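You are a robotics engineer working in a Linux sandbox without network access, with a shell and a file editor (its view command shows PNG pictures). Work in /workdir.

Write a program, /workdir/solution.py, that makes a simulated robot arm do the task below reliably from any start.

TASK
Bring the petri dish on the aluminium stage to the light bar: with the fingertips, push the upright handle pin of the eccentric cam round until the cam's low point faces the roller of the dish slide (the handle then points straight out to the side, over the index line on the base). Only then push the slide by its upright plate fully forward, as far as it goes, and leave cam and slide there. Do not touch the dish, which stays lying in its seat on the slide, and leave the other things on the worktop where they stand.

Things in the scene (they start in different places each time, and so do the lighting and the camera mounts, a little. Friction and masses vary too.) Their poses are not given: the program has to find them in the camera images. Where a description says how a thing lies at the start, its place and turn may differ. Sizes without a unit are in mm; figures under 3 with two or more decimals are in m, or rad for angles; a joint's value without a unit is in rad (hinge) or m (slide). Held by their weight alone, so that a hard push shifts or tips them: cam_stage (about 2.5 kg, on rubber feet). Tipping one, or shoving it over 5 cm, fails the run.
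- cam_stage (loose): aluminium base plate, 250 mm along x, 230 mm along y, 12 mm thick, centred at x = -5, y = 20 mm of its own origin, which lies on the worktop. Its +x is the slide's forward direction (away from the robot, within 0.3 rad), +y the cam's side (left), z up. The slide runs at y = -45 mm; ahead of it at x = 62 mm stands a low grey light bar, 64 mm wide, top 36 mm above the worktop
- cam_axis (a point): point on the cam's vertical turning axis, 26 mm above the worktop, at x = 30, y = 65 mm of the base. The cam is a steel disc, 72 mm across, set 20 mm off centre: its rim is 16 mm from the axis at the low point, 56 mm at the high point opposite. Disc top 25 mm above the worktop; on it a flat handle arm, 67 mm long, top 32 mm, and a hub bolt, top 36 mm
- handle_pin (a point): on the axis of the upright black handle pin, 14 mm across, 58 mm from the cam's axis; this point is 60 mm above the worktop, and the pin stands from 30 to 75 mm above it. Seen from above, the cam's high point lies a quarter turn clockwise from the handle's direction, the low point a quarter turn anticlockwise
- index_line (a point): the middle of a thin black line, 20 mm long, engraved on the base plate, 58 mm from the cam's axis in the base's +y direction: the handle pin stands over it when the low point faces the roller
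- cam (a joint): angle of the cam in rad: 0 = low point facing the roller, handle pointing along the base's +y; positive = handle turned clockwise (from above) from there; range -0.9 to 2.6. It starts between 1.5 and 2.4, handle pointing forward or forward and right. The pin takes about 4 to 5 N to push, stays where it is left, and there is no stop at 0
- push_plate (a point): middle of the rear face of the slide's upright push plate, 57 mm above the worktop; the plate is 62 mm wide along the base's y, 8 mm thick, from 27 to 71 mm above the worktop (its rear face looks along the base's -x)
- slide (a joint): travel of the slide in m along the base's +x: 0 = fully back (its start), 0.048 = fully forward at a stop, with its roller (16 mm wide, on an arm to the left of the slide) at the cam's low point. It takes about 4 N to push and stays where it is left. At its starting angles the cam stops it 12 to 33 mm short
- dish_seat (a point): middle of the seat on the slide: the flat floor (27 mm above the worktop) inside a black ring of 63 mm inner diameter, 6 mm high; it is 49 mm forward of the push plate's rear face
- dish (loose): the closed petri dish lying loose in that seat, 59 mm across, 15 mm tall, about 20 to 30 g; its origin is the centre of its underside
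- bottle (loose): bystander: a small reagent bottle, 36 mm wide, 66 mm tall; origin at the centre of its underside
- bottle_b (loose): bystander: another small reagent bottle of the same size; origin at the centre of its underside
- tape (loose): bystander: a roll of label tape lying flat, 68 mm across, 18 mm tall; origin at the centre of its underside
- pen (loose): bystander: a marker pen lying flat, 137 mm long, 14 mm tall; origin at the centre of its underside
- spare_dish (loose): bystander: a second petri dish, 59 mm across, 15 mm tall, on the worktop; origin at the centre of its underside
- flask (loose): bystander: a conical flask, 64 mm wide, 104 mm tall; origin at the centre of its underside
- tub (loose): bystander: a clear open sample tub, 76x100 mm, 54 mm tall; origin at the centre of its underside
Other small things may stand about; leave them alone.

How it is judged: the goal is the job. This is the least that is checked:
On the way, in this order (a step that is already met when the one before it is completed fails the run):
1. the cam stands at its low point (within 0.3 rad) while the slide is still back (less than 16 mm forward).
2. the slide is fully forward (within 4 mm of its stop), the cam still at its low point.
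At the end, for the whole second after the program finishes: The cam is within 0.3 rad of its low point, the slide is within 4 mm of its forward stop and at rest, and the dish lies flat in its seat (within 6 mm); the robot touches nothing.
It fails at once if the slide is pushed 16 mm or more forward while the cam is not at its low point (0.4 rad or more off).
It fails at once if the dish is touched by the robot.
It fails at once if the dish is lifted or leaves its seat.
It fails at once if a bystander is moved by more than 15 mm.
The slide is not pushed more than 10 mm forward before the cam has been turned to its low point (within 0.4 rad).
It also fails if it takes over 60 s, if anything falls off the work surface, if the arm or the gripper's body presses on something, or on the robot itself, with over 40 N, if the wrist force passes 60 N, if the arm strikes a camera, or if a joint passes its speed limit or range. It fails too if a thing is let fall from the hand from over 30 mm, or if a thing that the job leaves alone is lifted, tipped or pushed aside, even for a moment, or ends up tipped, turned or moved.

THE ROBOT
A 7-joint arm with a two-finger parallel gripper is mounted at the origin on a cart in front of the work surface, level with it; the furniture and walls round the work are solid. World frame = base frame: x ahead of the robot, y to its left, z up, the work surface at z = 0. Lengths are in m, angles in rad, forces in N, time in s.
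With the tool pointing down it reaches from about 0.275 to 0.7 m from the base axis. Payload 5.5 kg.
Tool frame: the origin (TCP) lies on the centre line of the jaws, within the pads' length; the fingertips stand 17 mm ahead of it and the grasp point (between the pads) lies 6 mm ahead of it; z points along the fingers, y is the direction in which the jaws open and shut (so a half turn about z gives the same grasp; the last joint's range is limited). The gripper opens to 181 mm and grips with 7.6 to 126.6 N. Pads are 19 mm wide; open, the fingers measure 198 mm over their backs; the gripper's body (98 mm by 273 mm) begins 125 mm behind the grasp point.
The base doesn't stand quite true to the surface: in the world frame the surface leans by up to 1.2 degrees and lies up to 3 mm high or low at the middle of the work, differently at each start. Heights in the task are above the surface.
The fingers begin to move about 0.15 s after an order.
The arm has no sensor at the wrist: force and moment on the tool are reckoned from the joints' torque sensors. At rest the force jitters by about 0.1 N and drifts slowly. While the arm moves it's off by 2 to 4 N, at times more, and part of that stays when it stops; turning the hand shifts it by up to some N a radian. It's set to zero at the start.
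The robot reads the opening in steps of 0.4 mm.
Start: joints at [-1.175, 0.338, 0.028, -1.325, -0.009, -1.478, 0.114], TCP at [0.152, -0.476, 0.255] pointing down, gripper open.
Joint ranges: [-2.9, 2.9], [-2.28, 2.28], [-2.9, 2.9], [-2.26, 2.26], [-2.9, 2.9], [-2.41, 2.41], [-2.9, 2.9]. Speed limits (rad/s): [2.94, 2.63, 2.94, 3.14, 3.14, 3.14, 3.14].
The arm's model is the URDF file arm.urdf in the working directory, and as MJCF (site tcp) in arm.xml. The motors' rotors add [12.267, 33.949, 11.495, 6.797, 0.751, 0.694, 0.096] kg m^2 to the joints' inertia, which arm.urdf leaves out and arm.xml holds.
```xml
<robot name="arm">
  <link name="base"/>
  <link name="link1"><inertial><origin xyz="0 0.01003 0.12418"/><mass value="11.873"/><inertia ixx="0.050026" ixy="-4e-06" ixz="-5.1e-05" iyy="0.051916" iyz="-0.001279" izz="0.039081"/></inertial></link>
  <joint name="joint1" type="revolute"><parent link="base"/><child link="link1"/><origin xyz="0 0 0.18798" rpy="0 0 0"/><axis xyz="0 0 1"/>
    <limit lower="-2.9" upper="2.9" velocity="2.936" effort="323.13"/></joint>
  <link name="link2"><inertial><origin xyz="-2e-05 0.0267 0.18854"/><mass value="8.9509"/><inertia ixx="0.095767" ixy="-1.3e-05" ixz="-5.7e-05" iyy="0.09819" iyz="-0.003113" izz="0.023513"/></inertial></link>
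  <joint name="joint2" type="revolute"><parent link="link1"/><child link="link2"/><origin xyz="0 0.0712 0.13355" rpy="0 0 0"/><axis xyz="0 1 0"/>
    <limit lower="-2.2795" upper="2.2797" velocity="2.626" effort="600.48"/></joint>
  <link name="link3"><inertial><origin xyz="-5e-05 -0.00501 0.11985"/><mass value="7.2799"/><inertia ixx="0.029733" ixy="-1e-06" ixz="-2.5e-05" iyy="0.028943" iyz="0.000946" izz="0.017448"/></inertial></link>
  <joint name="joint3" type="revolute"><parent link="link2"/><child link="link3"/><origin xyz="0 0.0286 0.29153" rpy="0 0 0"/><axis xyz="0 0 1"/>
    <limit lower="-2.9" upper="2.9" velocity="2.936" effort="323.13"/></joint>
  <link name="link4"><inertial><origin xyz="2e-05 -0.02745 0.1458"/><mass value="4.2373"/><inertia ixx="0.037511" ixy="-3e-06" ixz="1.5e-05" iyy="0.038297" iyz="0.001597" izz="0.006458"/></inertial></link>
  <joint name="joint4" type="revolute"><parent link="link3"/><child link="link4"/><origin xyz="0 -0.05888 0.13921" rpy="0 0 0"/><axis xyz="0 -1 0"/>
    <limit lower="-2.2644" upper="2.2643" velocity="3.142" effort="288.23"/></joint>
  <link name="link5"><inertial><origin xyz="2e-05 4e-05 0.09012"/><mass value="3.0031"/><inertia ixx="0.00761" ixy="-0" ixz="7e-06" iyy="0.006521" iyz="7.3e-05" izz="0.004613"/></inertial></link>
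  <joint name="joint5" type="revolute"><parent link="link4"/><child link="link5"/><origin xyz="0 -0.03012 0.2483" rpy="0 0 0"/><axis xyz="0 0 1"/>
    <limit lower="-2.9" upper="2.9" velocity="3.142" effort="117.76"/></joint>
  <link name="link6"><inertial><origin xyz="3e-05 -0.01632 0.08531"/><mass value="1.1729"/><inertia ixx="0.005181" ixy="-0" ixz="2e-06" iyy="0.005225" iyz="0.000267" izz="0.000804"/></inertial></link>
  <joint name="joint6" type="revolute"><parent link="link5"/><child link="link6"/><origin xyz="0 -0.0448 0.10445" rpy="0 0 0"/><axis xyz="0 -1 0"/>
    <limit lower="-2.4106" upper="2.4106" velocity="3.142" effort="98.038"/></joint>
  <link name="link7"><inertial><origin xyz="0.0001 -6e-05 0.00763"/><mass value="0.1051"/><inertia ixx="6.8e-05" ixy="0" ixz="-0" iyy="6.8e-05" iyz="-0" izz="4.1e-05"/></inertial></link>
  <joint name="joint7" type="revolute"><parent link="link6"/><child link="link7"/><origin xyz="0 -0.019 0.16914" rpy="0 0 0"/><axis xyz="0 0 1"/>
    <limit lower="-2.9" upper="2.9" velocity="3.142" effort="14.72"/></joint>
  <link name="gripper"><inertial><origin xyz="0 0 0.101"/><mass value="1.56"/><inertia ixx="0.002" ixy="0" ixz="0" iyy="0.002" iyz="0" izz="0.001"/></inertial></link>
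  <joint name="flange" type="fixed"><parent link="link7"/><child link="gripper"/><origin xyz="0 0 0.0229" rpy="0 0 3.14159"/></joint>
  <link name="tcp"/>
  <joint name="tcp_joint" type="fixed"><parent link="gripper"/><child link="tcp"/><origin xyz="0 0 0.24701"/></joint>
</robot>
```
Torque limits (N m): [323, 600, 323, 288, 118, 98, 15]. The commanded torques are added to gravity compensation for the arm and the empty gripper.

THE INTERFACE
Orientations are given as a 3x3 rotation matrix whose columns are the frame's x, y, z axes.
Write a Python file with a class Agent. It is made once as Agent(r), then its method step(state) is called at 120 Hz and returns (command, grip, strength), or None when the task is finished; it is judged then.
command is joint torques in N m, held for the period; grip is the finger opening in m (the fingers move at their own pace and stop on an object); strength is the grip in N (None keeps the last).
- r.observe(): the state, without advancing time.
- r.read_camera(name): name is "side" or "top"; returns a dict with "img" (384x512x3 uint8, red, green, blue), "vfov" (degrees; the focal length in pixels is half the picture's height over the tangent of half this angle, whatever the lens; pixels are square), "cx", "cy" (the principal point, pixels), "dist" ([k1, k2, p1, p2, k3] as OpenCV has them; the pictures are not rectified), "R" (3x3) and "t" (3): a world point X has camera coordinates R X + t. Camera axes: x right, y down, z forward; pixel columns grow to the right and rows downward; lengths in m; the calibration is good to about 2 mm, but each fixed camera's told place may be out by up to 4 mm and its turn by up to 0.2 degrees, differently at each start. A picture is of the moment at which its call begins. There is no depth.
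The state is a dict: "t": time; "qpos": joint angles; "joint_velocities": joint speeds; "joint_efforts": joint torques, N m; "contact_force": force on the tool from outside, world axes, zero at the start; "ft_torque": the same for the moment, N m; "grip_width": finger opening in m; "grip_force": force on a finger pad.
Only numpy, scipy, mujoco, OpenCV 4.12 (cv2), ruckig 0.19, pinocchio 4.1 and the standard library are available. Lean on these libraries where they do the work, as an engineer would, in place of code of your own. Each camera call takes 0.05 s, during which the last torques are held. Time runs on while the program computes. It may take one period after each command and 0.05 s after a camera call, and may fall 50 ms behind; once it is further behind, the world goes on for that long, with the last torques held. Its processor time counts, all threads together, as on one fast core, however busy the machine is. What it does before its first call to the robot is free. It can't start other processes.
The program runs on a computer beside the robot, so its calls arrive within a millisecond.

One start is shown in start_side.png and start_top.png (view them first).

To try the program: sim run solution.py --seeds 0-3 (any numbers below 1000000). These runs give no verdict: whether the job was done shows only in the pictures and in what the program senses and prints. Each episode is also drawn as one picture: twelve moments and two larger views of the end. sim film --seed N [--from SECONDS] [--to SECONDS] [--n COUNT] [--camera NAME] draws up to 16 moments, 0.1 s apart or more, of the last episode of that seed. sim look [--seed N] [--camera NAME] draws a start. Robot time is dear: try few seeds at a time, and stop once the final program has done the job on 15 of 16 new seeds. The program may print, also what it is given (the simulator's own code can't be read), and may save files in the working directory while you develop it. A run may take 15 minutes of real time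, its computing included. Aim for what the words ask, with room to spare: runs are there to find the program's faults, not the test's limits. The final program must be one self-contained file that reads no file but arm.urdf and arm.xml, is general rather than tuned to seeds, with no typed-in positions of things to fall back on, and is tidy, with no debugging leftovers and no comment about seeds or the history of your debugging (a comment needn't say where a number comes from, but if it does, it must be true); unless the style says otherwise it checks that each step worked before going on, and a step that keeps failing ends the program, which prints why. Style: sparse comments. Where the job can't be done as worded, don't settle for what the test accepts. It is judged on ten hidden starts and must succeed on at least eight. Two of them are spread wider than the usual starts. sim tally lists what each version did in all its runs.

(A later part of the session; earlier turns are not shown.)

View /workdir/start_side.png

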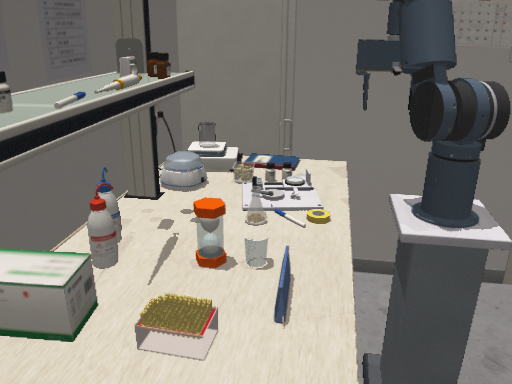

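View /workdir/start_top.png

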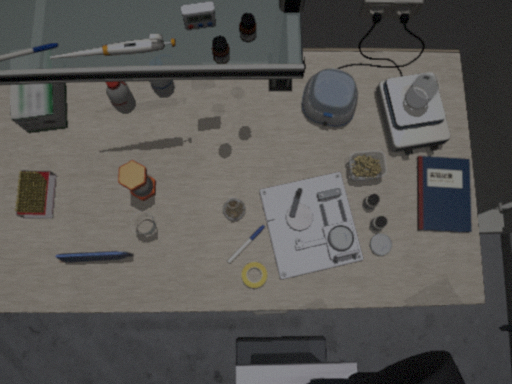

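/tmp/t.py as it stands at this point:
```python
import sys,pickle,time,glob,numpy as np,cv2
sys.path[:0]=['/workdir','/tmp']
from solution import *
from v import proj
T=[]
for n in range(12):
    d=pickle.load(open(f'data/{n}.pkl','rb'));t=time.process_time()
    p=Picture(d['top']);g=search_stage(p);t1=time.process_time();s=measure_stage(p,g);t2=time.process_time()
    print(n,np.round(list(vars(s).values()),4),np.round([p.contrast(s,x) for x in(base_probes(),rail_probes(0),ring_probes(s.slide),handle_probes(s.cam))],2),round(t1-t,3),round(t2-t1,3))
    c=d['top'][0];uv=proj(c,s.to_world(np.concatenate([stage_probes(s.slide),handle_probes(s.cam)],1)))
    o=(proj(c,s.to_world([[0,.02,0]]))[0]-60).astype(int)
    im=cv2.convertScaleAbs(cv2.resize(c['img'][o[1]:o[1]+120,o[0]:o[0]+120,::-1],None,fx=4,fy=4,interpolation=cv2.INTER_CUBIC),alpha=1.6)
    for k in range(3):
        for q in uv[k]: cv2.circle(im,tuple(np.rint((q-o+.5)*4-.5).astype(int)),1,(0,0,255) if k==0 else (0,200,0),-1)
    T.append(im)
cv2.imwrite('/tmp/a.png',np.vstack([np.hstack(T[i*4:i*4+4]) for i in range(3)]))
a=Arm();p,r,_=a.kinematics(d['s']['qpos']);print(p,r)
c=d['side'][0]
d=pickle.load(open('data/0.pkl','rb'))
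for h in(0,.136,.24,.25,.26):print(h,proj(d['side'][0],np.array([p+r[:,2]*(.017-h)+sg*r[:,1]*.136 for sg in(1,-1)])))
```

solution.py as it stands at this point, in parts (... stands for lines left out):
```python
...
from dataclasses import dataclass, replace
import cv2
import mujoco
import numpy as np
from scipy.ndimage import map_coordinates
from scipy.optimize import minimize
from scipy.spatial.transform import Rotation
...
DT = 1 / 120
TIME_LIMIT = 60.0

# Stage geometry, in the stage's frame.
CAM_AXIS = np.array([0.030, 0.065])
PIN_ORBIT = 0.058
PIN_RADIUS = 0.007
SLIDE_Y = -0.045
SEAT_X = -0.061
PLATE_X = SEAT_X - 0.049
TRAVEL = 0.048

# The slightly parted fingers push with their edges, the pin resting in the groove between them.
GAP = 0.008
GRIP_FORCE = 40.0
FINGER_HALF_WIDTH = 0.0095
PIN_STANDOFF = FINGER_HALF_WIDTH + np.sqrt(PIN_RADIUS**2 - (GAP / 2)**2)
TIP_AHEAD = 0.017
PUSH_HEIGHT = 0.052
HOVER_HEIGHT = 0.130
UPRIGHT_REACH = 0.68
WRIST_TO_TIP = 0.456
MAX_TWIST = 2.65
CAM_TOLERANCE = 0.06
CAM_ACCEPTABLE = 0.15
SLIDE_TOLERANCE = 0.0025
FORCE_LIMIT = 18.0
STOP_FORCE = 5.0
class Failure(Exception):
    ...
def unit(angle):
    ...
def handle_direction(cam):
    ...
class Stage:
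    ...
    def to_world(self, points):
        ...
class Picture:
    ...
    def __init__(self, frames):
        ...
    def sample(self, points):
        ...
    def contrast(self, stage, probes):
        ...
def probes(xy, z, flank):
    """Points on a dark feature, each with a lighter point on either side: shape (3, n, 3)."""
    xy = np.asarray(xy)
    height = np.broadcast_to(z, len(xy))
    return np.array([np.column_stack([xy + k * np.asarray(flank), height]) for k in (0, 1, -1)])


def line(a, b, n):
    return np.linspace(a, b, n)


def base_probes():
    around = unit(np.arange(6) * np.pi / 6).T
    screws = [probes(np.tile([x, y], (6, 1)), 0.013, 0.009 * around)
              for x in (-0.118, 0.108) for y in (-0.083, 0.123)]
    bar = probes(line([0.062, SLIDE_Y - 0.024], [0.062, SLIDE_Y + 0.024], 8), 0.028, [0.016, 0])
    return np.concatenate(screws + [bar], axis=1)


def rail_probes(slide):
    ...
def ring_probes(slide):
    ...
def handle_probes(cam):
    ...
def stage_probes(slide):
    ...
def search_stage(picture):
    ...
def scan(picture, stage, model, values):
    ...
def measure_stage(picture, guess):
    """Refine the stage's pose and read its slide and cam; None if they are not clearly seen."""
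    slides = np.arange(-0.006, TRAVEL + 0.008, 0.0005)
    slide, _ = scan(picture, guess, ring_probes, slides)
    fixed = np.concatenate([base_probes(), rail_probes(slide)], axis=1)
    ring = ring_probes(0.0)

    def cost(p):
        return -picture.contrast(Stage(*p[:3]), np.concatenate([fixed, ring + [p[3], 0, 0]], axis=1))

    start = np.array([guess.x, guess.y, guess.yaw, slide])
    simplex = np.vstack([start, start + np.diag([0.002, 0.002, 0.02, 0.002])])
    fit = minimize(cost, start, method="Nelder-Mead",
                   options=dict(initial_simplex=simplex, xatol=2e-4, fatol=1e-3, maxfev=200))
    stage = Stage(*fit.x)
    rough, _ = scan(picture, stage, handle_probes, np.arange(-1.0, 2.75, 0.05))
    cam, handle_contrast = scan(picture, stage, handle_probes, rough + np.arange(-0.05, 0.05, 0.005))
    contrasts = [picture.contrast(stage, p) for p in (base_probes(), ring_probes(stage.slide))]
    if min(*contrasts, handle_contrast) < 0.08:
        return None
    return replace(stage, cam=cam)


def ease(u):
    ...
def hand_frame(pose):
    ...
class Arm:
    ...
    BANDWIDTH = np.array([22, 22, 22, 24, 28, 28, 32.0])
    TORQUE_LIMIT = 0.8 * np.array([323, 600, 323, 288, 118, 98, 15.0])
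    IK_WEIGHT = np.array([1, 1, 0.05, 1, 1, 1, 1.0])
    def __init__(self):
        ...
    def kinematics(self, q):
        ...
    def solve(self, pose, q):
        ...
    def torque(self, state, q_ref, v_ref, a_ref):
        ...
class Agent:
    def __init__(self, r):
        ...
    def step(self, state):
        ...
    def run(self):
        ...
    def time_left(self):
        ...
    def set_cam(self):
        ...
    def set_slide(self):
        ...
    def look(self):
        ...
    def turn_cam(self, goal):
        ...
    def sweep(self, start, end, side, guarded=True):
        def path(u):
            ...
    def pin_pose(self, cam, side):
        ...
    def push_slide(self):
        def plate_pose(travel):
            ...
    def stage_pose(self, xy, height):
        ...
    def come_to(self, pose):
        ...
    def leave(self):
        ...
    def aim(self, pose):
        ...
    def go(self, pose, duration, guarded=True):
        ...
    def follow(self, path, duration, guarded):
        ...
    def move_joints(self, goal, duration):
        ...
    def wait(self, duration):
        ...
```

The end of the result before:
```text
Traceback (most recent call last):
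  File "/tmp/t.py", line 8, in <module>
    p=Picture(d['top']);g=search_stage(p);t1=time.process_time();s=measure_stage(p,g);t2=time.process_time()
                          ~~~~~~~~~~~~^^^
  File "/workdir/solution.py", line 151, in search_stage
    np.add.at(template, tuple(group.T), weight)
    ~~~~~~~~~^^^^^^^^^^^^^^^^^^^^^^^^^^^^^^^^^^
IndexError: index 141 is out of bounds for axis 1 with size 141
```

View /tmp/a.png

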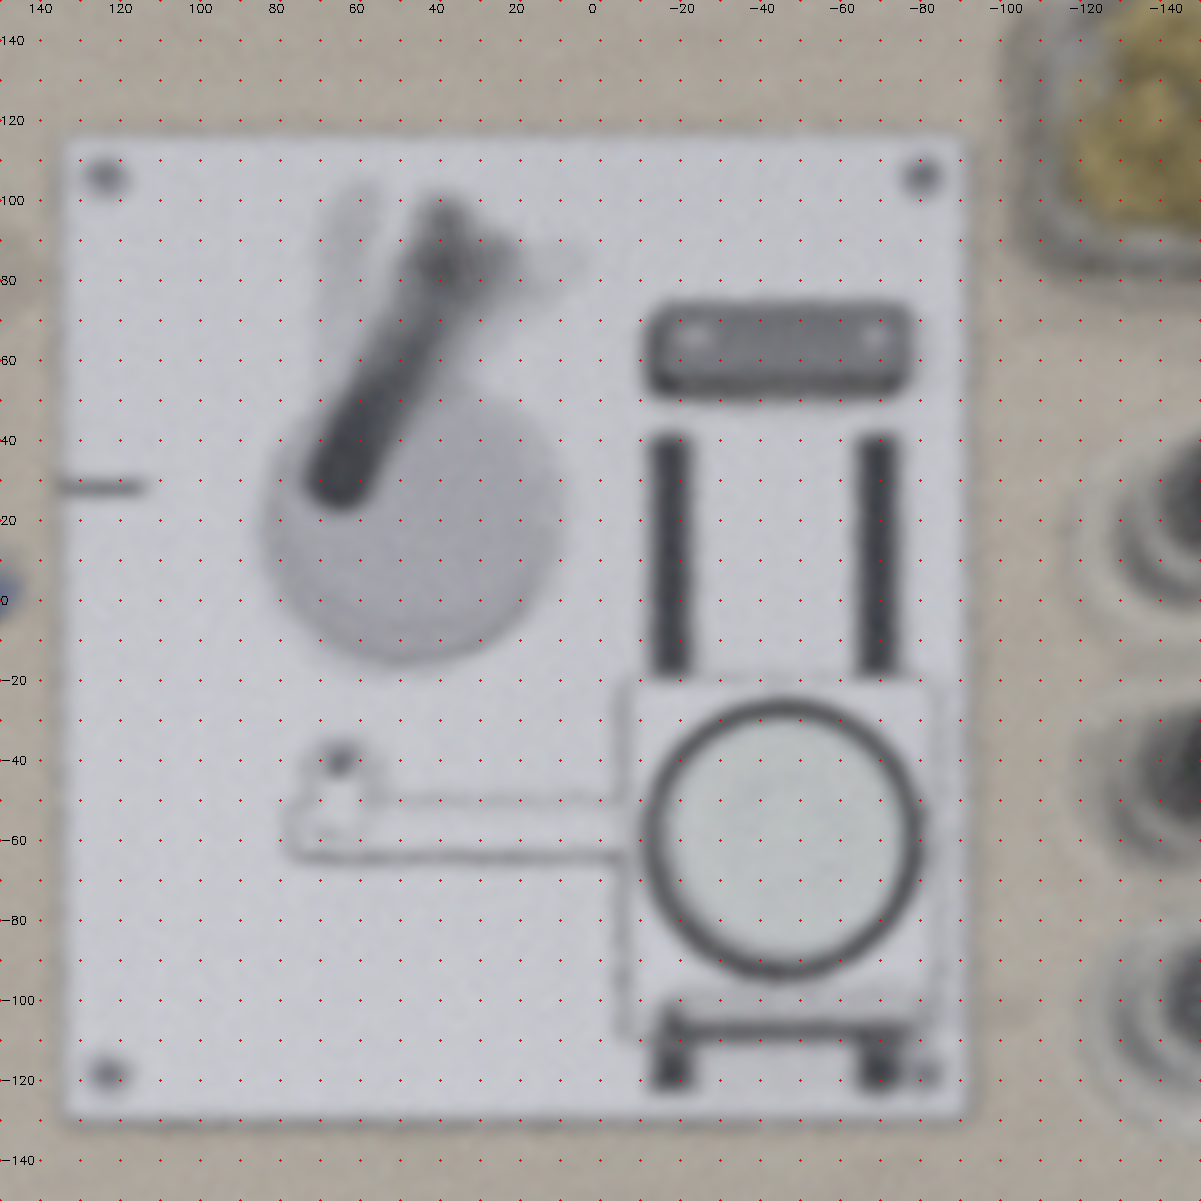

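```bash
cd /workdir; sed -i 's/0.0025, 70/0.0025, 74/' solution.py; python /tmp/t.py
```

View /tmp/a.png

```text
0 [ 5.458e-01 -7.790e-02 -2.927e-01 -5.000e-04  2.330e+00] [0.27 0.72 0.29 0.63] 0.213 0.133
1 [5.652e-01 2.190e-02 2.734e-01 1.300e-03 1.910e+00] [0.18 0.56 0.34 0.54] 0.182 0.123
2 [ 5.657e-01 -0.000e+00 -2.470e-01 -1.000e-04  2.050e+00] [0.23 0.65 0.33 0.51] 0.177 0.122
3 [ 5.285e-01 -6.510e-02  4.940e-02 -4.000e-04  2.185e+00] [0.21 0.72 0.29 0.64] 0.172 0.123
4 [ 5.588e-01 -8.590e-02 -2.574e-01  7.000e-04  1.925e+00] [0.21 0.67 0.23 0.66] 0.173 0.124
5 [ 5.761e-01  1.170e-01 -1.313e-01  5.000e-04  1.800e+00] [0.19 0.65 0.22 0.62] 0.185 0.128
6 [ 5.862e-01  4.890e-02 -7.460e-02  3.000e-04  2.310e+00] [0.09 0.5  0.2  0.39] 0.176 0.133
7 [ 5.352e-01  3.760e-02  2.062e-01 -1.000e-04  2.015e+00] [0.28 0.68 0.22 0.64] 0.175 0.157
8 [5.803e-01 1.257e-01 1.696e-01 1.000e-03 2.155e+00] [0.15 0.66 0.23 0.63] 0.165 0.121
9 [ 5.232e-01 -2.380e-02  1.673e-01  1.200e-03  1.610e+00] [0.09 0.67 0.24 0.71] 0.167 0.142
10 [ 5.828e-01 -4.260e-02 -2.083e-01  5.000e-04  2.085e+00] [0.23 0.63 0.25 0.51] 0.17 0.137
11 [ 0.5421  0.0862 -0.2795 -0.      1.7   ] [0.16 0.52 0.34 0.57] 0.172 0.126
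[ 0.15193224 -0.47608744  0.25505456] [[ 3.03984367e-01 -9.52676987e-01 -2.49700523e-04]
 [-9.52676506e-01 -3.03984465e-01  9.59318192e-04]
 [-9.89825444e-04 -5.37339120e-05 -9.99999509e-01]]
0 [[408.9009   104.314995]
 [344.4737   106.38213 ]]
0.136 [[411.87567  69.86265]
 [346.01962  70.96379]]
0.24 [[414.11887  42.5354 ]
 [347.1793   42.82186]]
0.25 [[414.33246   39.863846]
 [347.28937   40.06839 ]]
0.26 [[414.54562   37.184692]
 [347.3992    37.306686]]
```

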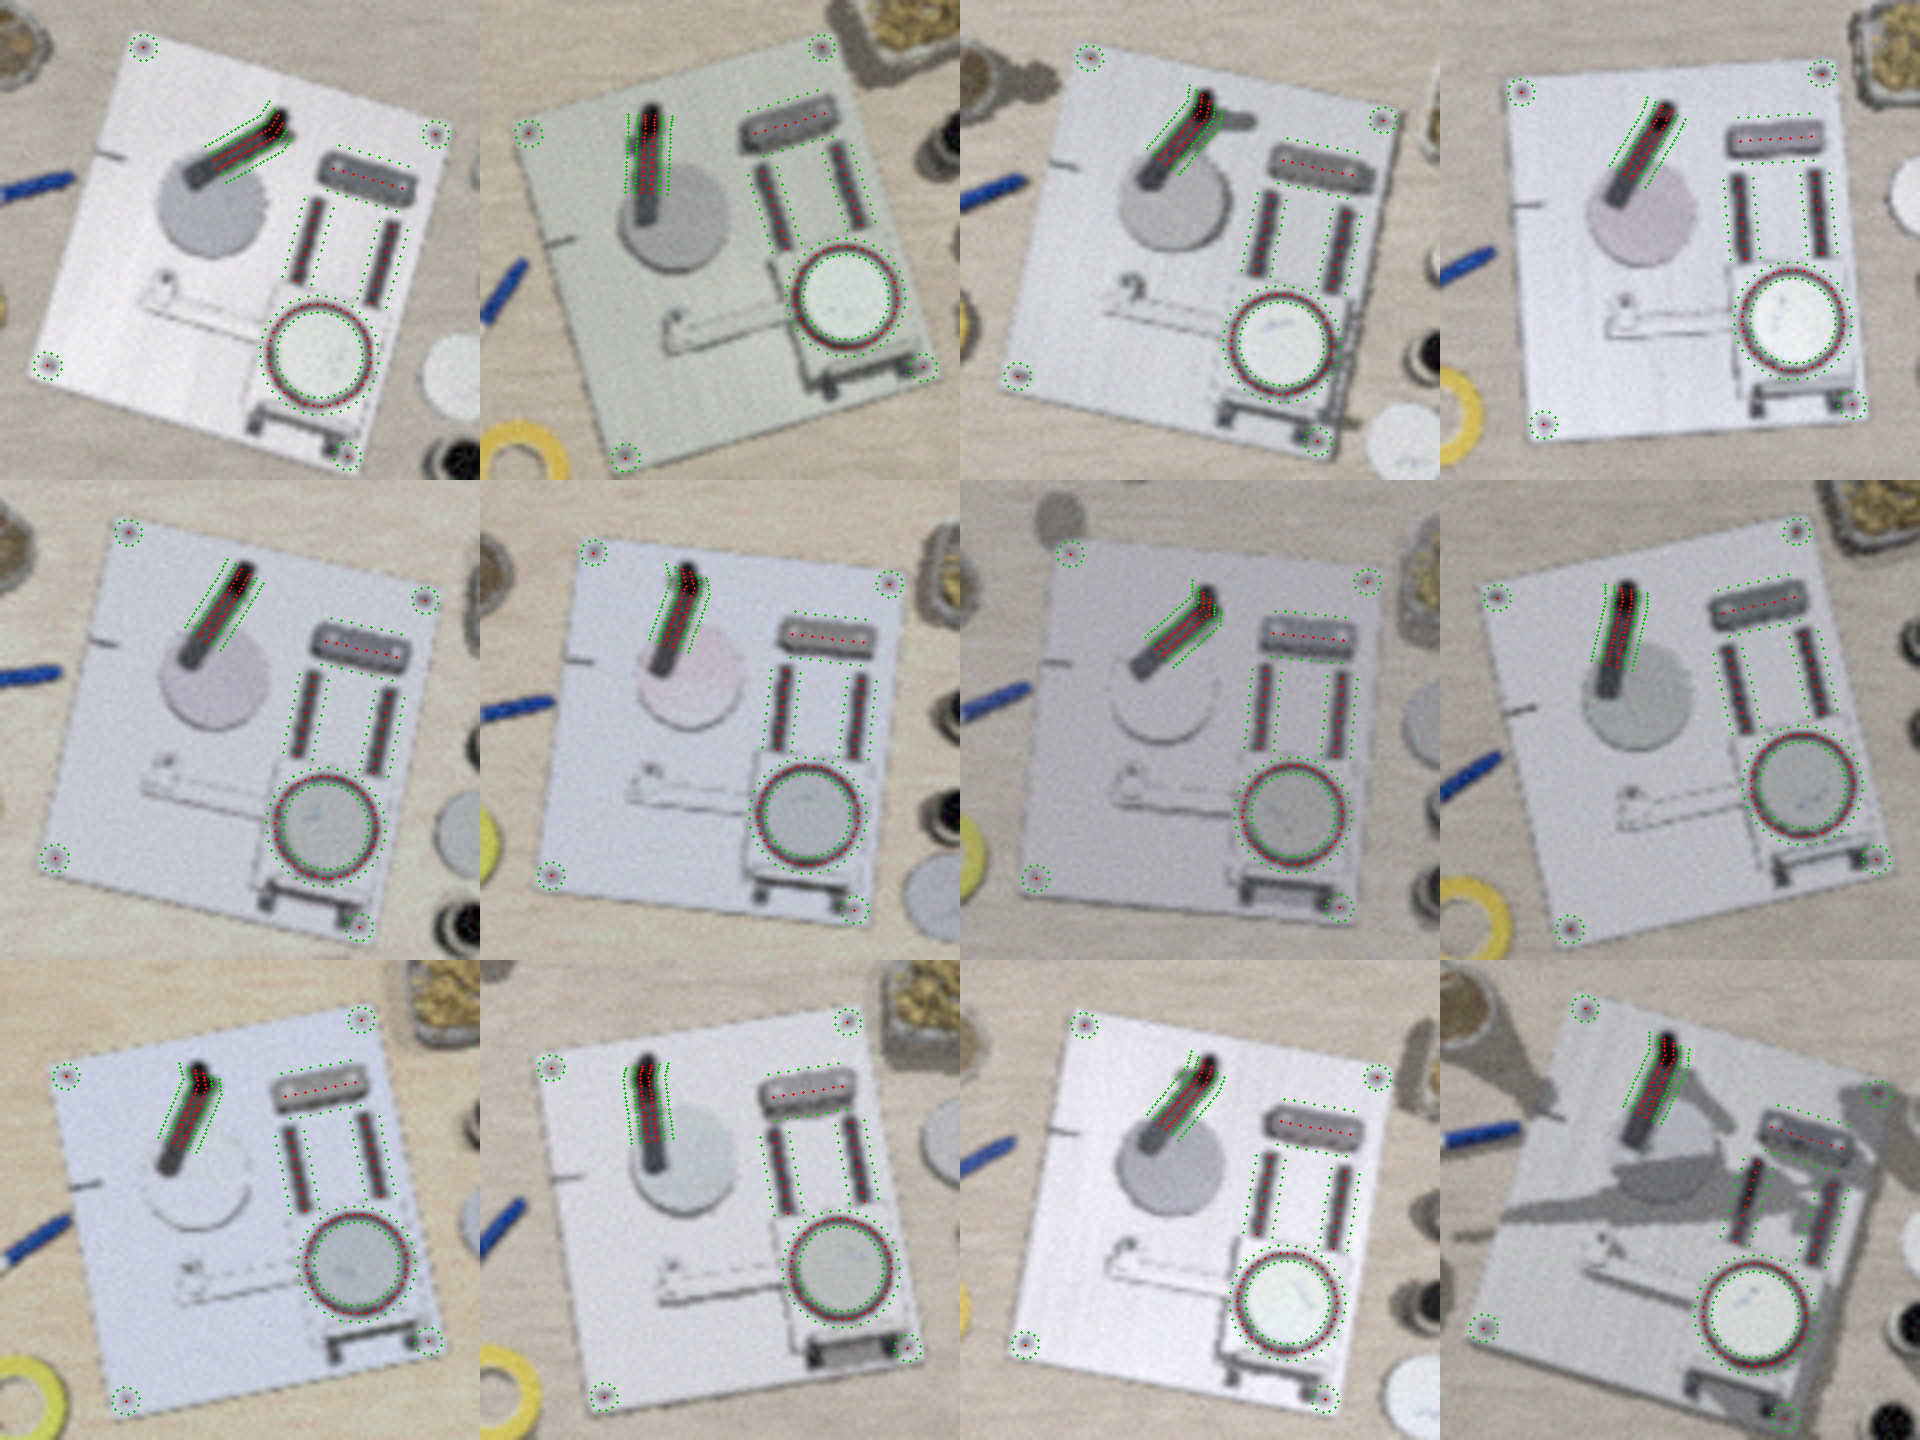

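```bash
cd /workdir; python - <<'E'
s=open('solution.py').read()
s=s.replace('''    bar = probes(line([0.062, SLIDE_Y - 0.024], [0.062, SLIDE_Y + 0.024], 8), 0.028, [0.016, 0])
    return np.concatenate(screws + [bar], axis=1)''','''    bar = probes(line([0.062, SLIDE_Y - 0.024], [0.062, SLIDE_Y + 0.024], 4), 0.028, [0.016, 0])
    index = probes(CAM_AXIS + line([0, PIN_ORBIT - 0.007], [0, PIN_ORBIT + 0.007], 12), 0.012, [0.005, 0])
    return np.concatenate(screws + [bar, index], axis=1)''')
s=s.replace("for p in (base_probes(), ring_probes(stage.slide))]","for p in (rail_probes(stage.slide), ring_probes(stage.slide))]")
s=s.replace('''def line(a, b, n):
    return np.linspace(a, b, n)


''','').replace(' line([',' np.linspace([').replace('(line([','(np.linspace([')
s=s.replace("SEAT_X = -0.061","SEAT_X = -0.0605")
open('solution.py','w').write(s)
E
python /tmp/t.py | head -12
cat > /tmp/tail.py <<'E'

import pickle,os
_A=Agent
class Agent(_A):
    def __init__(s,r):
        s.L=[];s.P=[];s.S=[]
        class W:
            observe=r.observe
            def read_camera(_,n):
                c=r.read_camera(n);s.P.append(c);return c
        w=W();w.observe=r.observe
        super().__init__(w)
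    def step(s,st):
        prev=s.q_ref
        o=super().step(st)
        s.L.append(np.r_[st['t'],st['qpos'],prev,st['contact_force'],st['grip_width'],o[0] if o else np.zeros(7)])
        if s.stage and (not s.S or s.S[-1]!=vars(s.stage)): s.S.append(dict(vars(s.stage)))
        if o is None:
            os.makedirs('logs',exist_ok=True);n=len(os.listdir('logs'));print('log',n,[np.round(list(x.values()),4).tolist() for x in s.S])
            pickle.dump((np.array(s.L),s.P,s.S),open(f'logs/{n}.pkl','wb'))
        return o
E
cat > /tmp/p.py <<'E'
import sys,pickle,numpy as np,cv2
sys.path.insert(0,'/workdir')
from solution import *
L,P,S=pickle.load(open(f'logs/{sys.argv[1]}.pkl','rb'));a=Arm();s=Stage(**S[0])
R=s.to_world(np.eye(3))-s.to_world(np.zeros(3))
p=np.array([a.kinematics(q)[0] for q in L[:,1:8]]);pr=np.array([a.kinematics(q)[0] for q in L[:,8:15]])
def plot(Y,lo,hi,name,st):
    im=np.full((260,1600,3),255,'u1');X=L[:,0]/L[-1,0]*1550+40;f=lambda y:(hi-y)/(hi-lo)*240+10
    for g in np.arange(lo,hi+1e-9,st): cv2.line(im,(40,int(f(g))),(1600,int(f(g))),(220,)*3);cv2.putText(im,f'{g:g}',(0,int(f(g))+4),0,.4,0)
    for t in range(int(L[-1,0])+1): x=int(t/L[-1,0]*1550+40);cv2.line(im,(x,0),(x,260),(220,)*3);cv2.putText(im,str(t),(x,255),0,.4,0)
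    for y,c in zip(Y.T,[(0,0,255),(0,160,0),(255,0,0),(0,0,0),(200,0,200),(0,160,200),(200,160,0)]): cv2.polylines(im,[np.c_[X,f(y)].astype('i4')],False,c)
    cv2.putText(im,name,(50,20),0,.6,0);return im
cv2.imwrite('/tmp/a.png',np.vstack([plot((p-[s.x,s.y,0])@R.T*1e3,-150,150,'pos',50),plot((p-pr)@R.T*1e3,-4,4,'err mm',1),plot(L[:,15:18]@R.T,-16,16,'F',4),plot(L[:,19:26],-40,40,'tau',10),plot(L[:,1:8],-3,3,'q',1)]))
E
cat solution.py /tmp/tail.py > dbg.py; sim run dbg.py --seeds 0; python /tmp/p.py 0; ls pics
```

View /tmp/a.png

```text
0 [ 5.459e-01 -7.790e-02 -2.914e-01 -1.200e-03  2.330e+00] [0.23 0.72 0.29 0.63] 0.187 0.122
1 [ 5.665e-01  2.220e-02  2.733e-01 -5.000e-04  1.915e+00] [0.17 0.56 0.34 0.56] 0.168 0.123
2 [ 5.657e-01 -1.000e-04 -2.482e-01 -7.000e-04  2.050e+00] [0.2  0.65 0.33 0.51] 0.168 0.133
3 [ 5.285e-01 -6.510e-02  5.020e-02 -9.000e-04  2.185e+00] [0.2  0.72 0.29 0.64] 0.173 0.129
4 [ 5.591e-01 -8.590e-02 -2.536e-01 -3.000e-04  1.935e+00] [0.2  0.67 0.23 0.66] 0.173 0.13
5 [ 5.768e-01  1.169e-01 -1.319e-01 -7.000e-04  1.800e+00] [0.18 0.66 0.22 0.62] 0.17 0.129
6 [ 5.864e-01  4.890e-02 -7.610e-02 -3.000e-04  2.310e+00] [0.1  0.5  0.2  0.39] 0.174 0.129
7 [ 5.354e-01  3.770e-02  2.079e-01 -9.000e-04  2.015e+00] [0.25 0.69 0.22 0.64] 0.173 0.142
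8 [ 5.809e-01  1.259e-01  1.699e-01 -3.000e-04  2.160e+00] [0.16 0.67 0.23 0.63] 0.173 0.131
9 [ 5.240e-01 -2.370e-02  1.637e-01  1.000e-04  1.605e+00] [0.11 0.67 0.24 0.71] 0.169 0.144
10 [ 5.833e-01 -4.280e-02 -2.113e-01 -3.000e-04  2.090e+00] [0.21 0.62 0.25 0.52] 0.186 0.143
11 [ 5.425e-01  8.600e-02 -2.823e-01 -9.000e-04  1.690e+00] [0.15 0.52 0.34 0.57] 0.181 0.149
seed 0: ran (37.07 s)
  peaks (forces smoothed over 0.04 s; joint_speed as a share of its limit): {'wrist_N': 14.26, 'joint_speed': 0.84}
  printed:
    0.2 s: cam 2.33 rad, slide -1.2 mm
    Stopped on a hard contact.
    13.0 s: cam 1.02 rad, slide -1.1 mm
    24.9 s: cam -0.01 rad, slide -2.2 mm
    35.7 s: cam -0.03 rad, slide 45.7 mm
    Done: the cam is at its low point and the slide at its stop.
    log 0 [[0.5459, -0.0779, -0.2914, -0.0012, 2.33], [0.5484, -0.0778, -0.2923, -0.0011, 1.015], [0.5497, -0.0784, -0.3003, -0.0022, -0.015], [0.5502, -0.0788, -0.3014, 0.0457, -0.03]]
seed 0 drawn, picture: /workdir/pics/film_13_0.png
1 run
film_13_0.png
look_1.png
look_2.png
look_3.png
```

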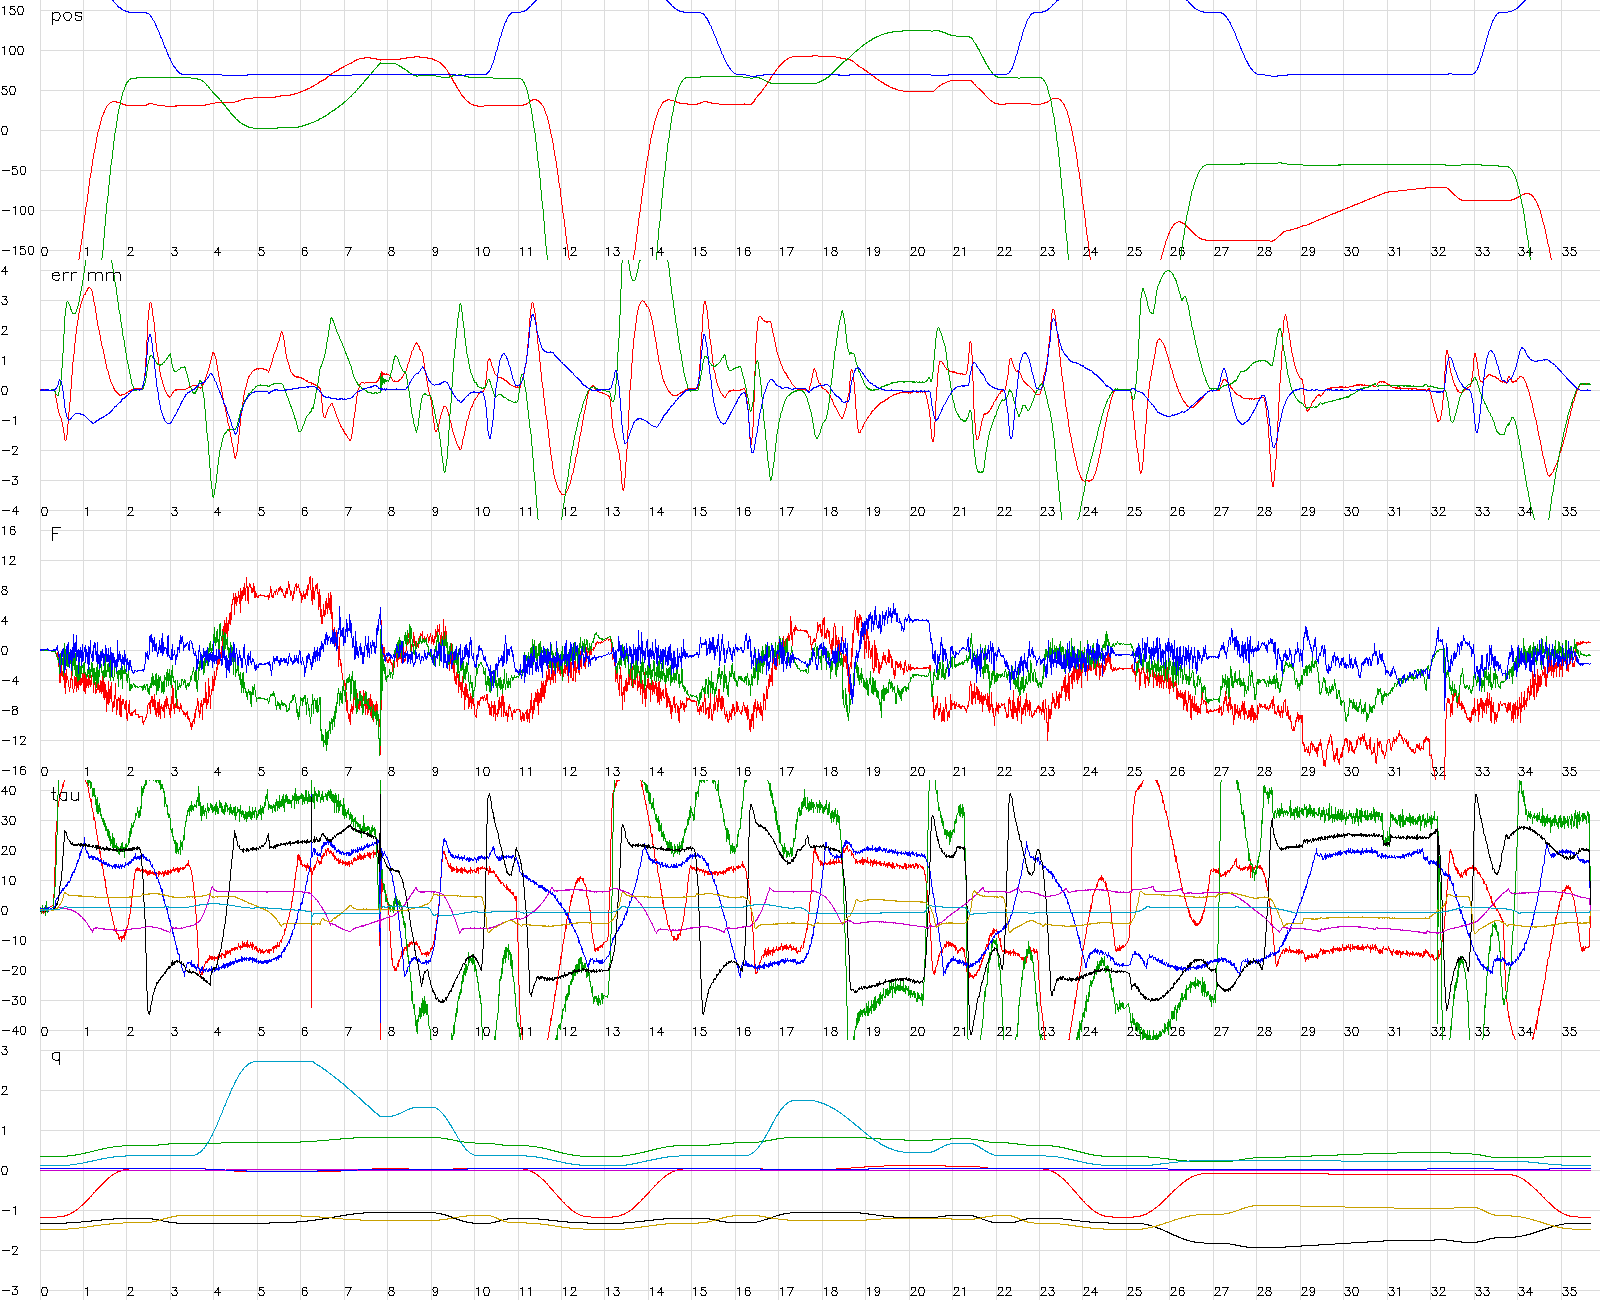

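View /workdir/pics/film_13_0.png

```bash
cd /workdir; sim film --seed 0 --from 5.5 --to 8.5 --n 4 --camera side; python - <<'E'
import pickle,cv2,numpy as np
L,P,S=pickle.load(open('logs/0.pkl','rb'))
cv2.imwrite('/tmp/b.png',np.hstack([cv2.convertScaleAbs(cv2.resize(P[i]['img'][140:290,260:390,::-1],None,fx=4,fy=4,interpolation=cv2.INTER_CUBIC),alpha=1.5) for i in(0,2,4,6)]))
print(np.diff(L[:,0]).max(),(np.diff(L[:,0])>.009).sum(),L[-1,18])
E
```

View /tmp/b.png

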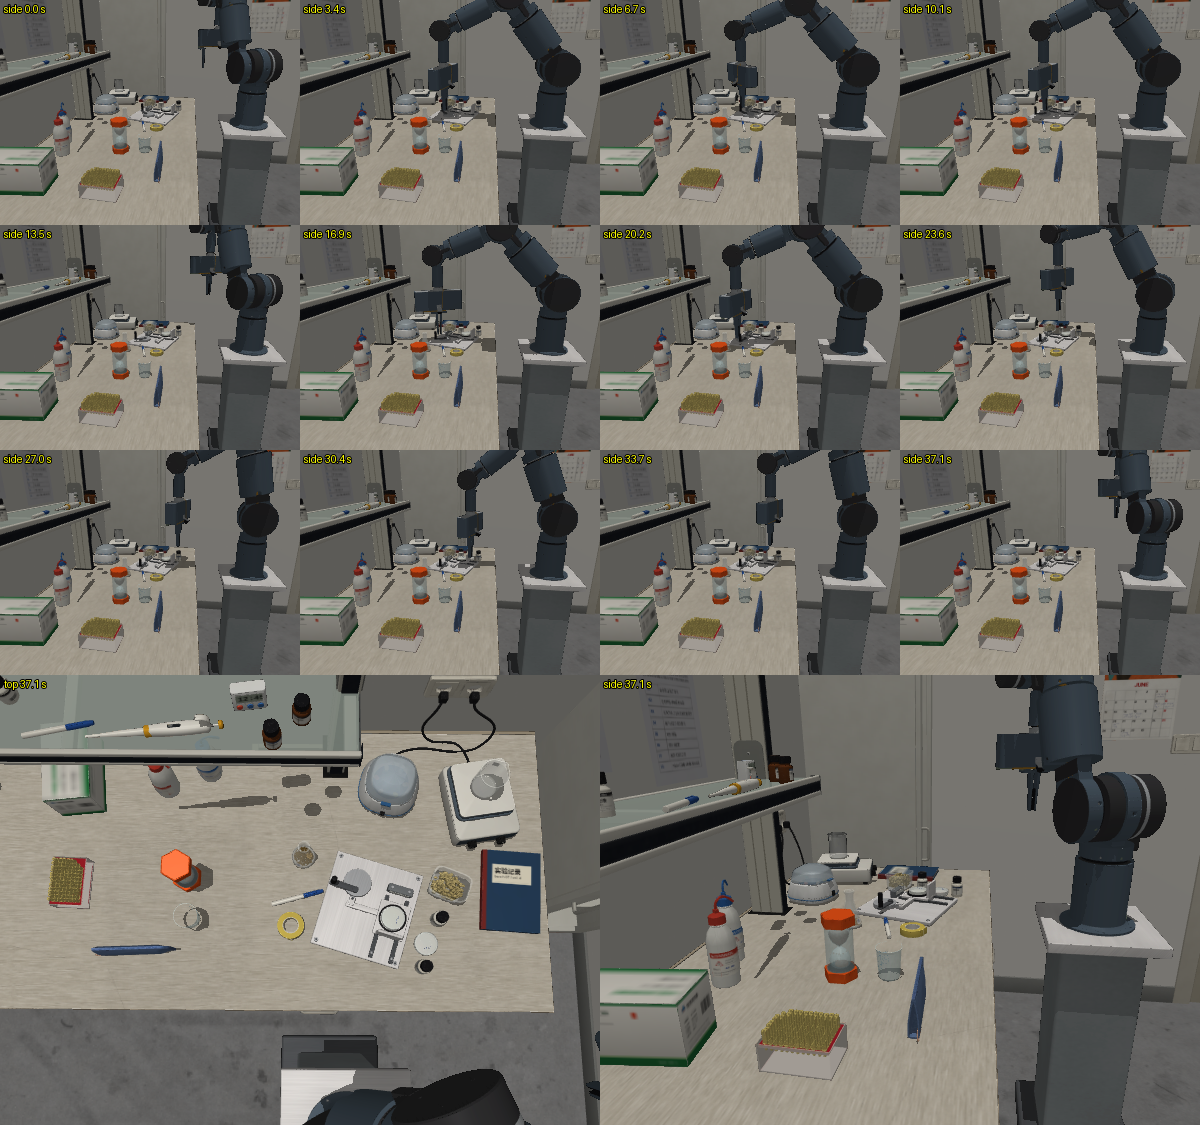

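```text
picture: /workdir/pics/part_0_0.png
0.10840000000000138 3 0.007854
```

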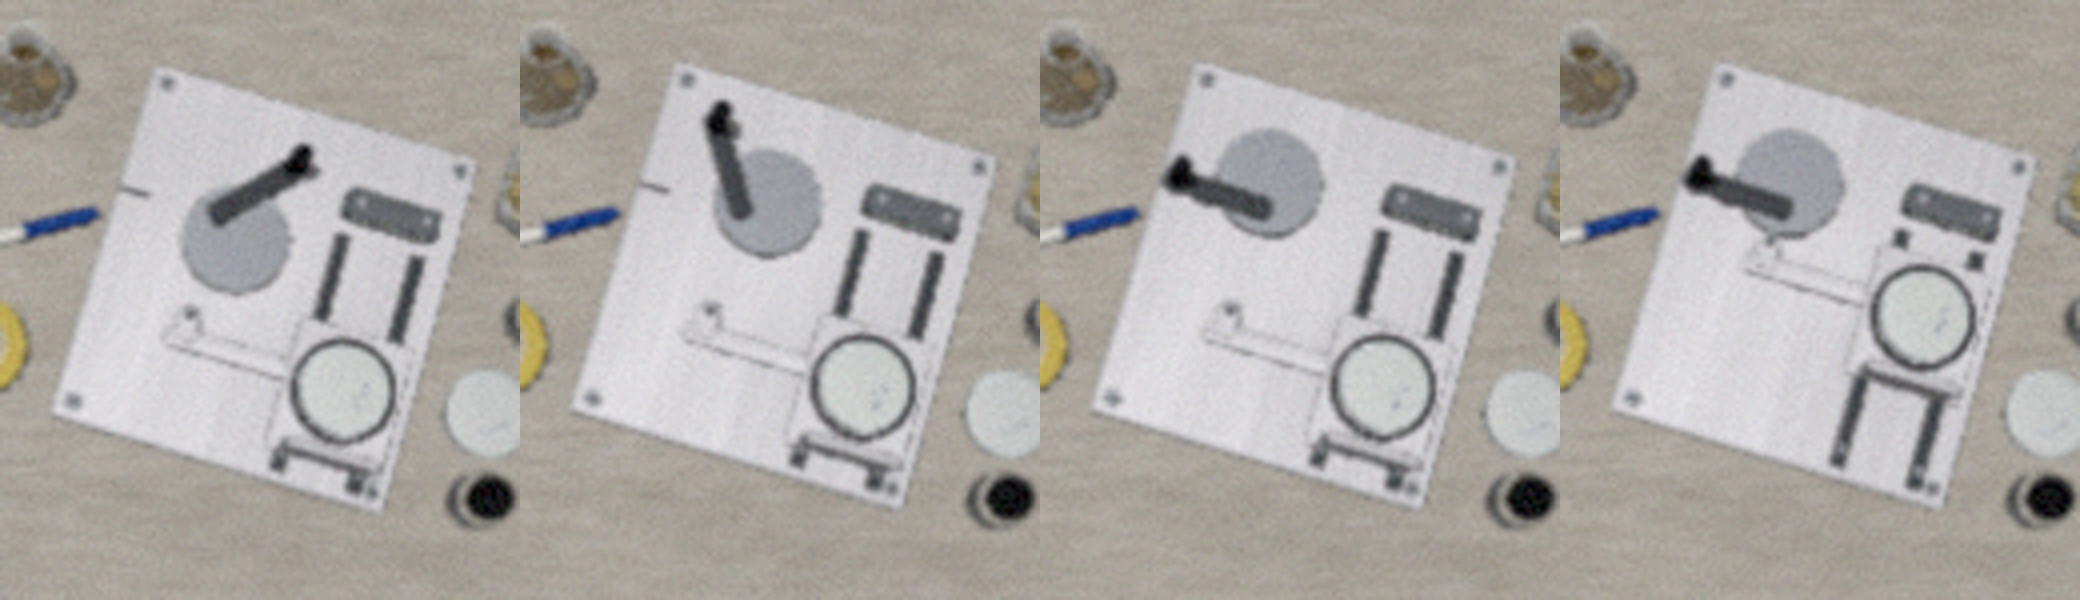

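View /workdir/pics/part_0_0.png

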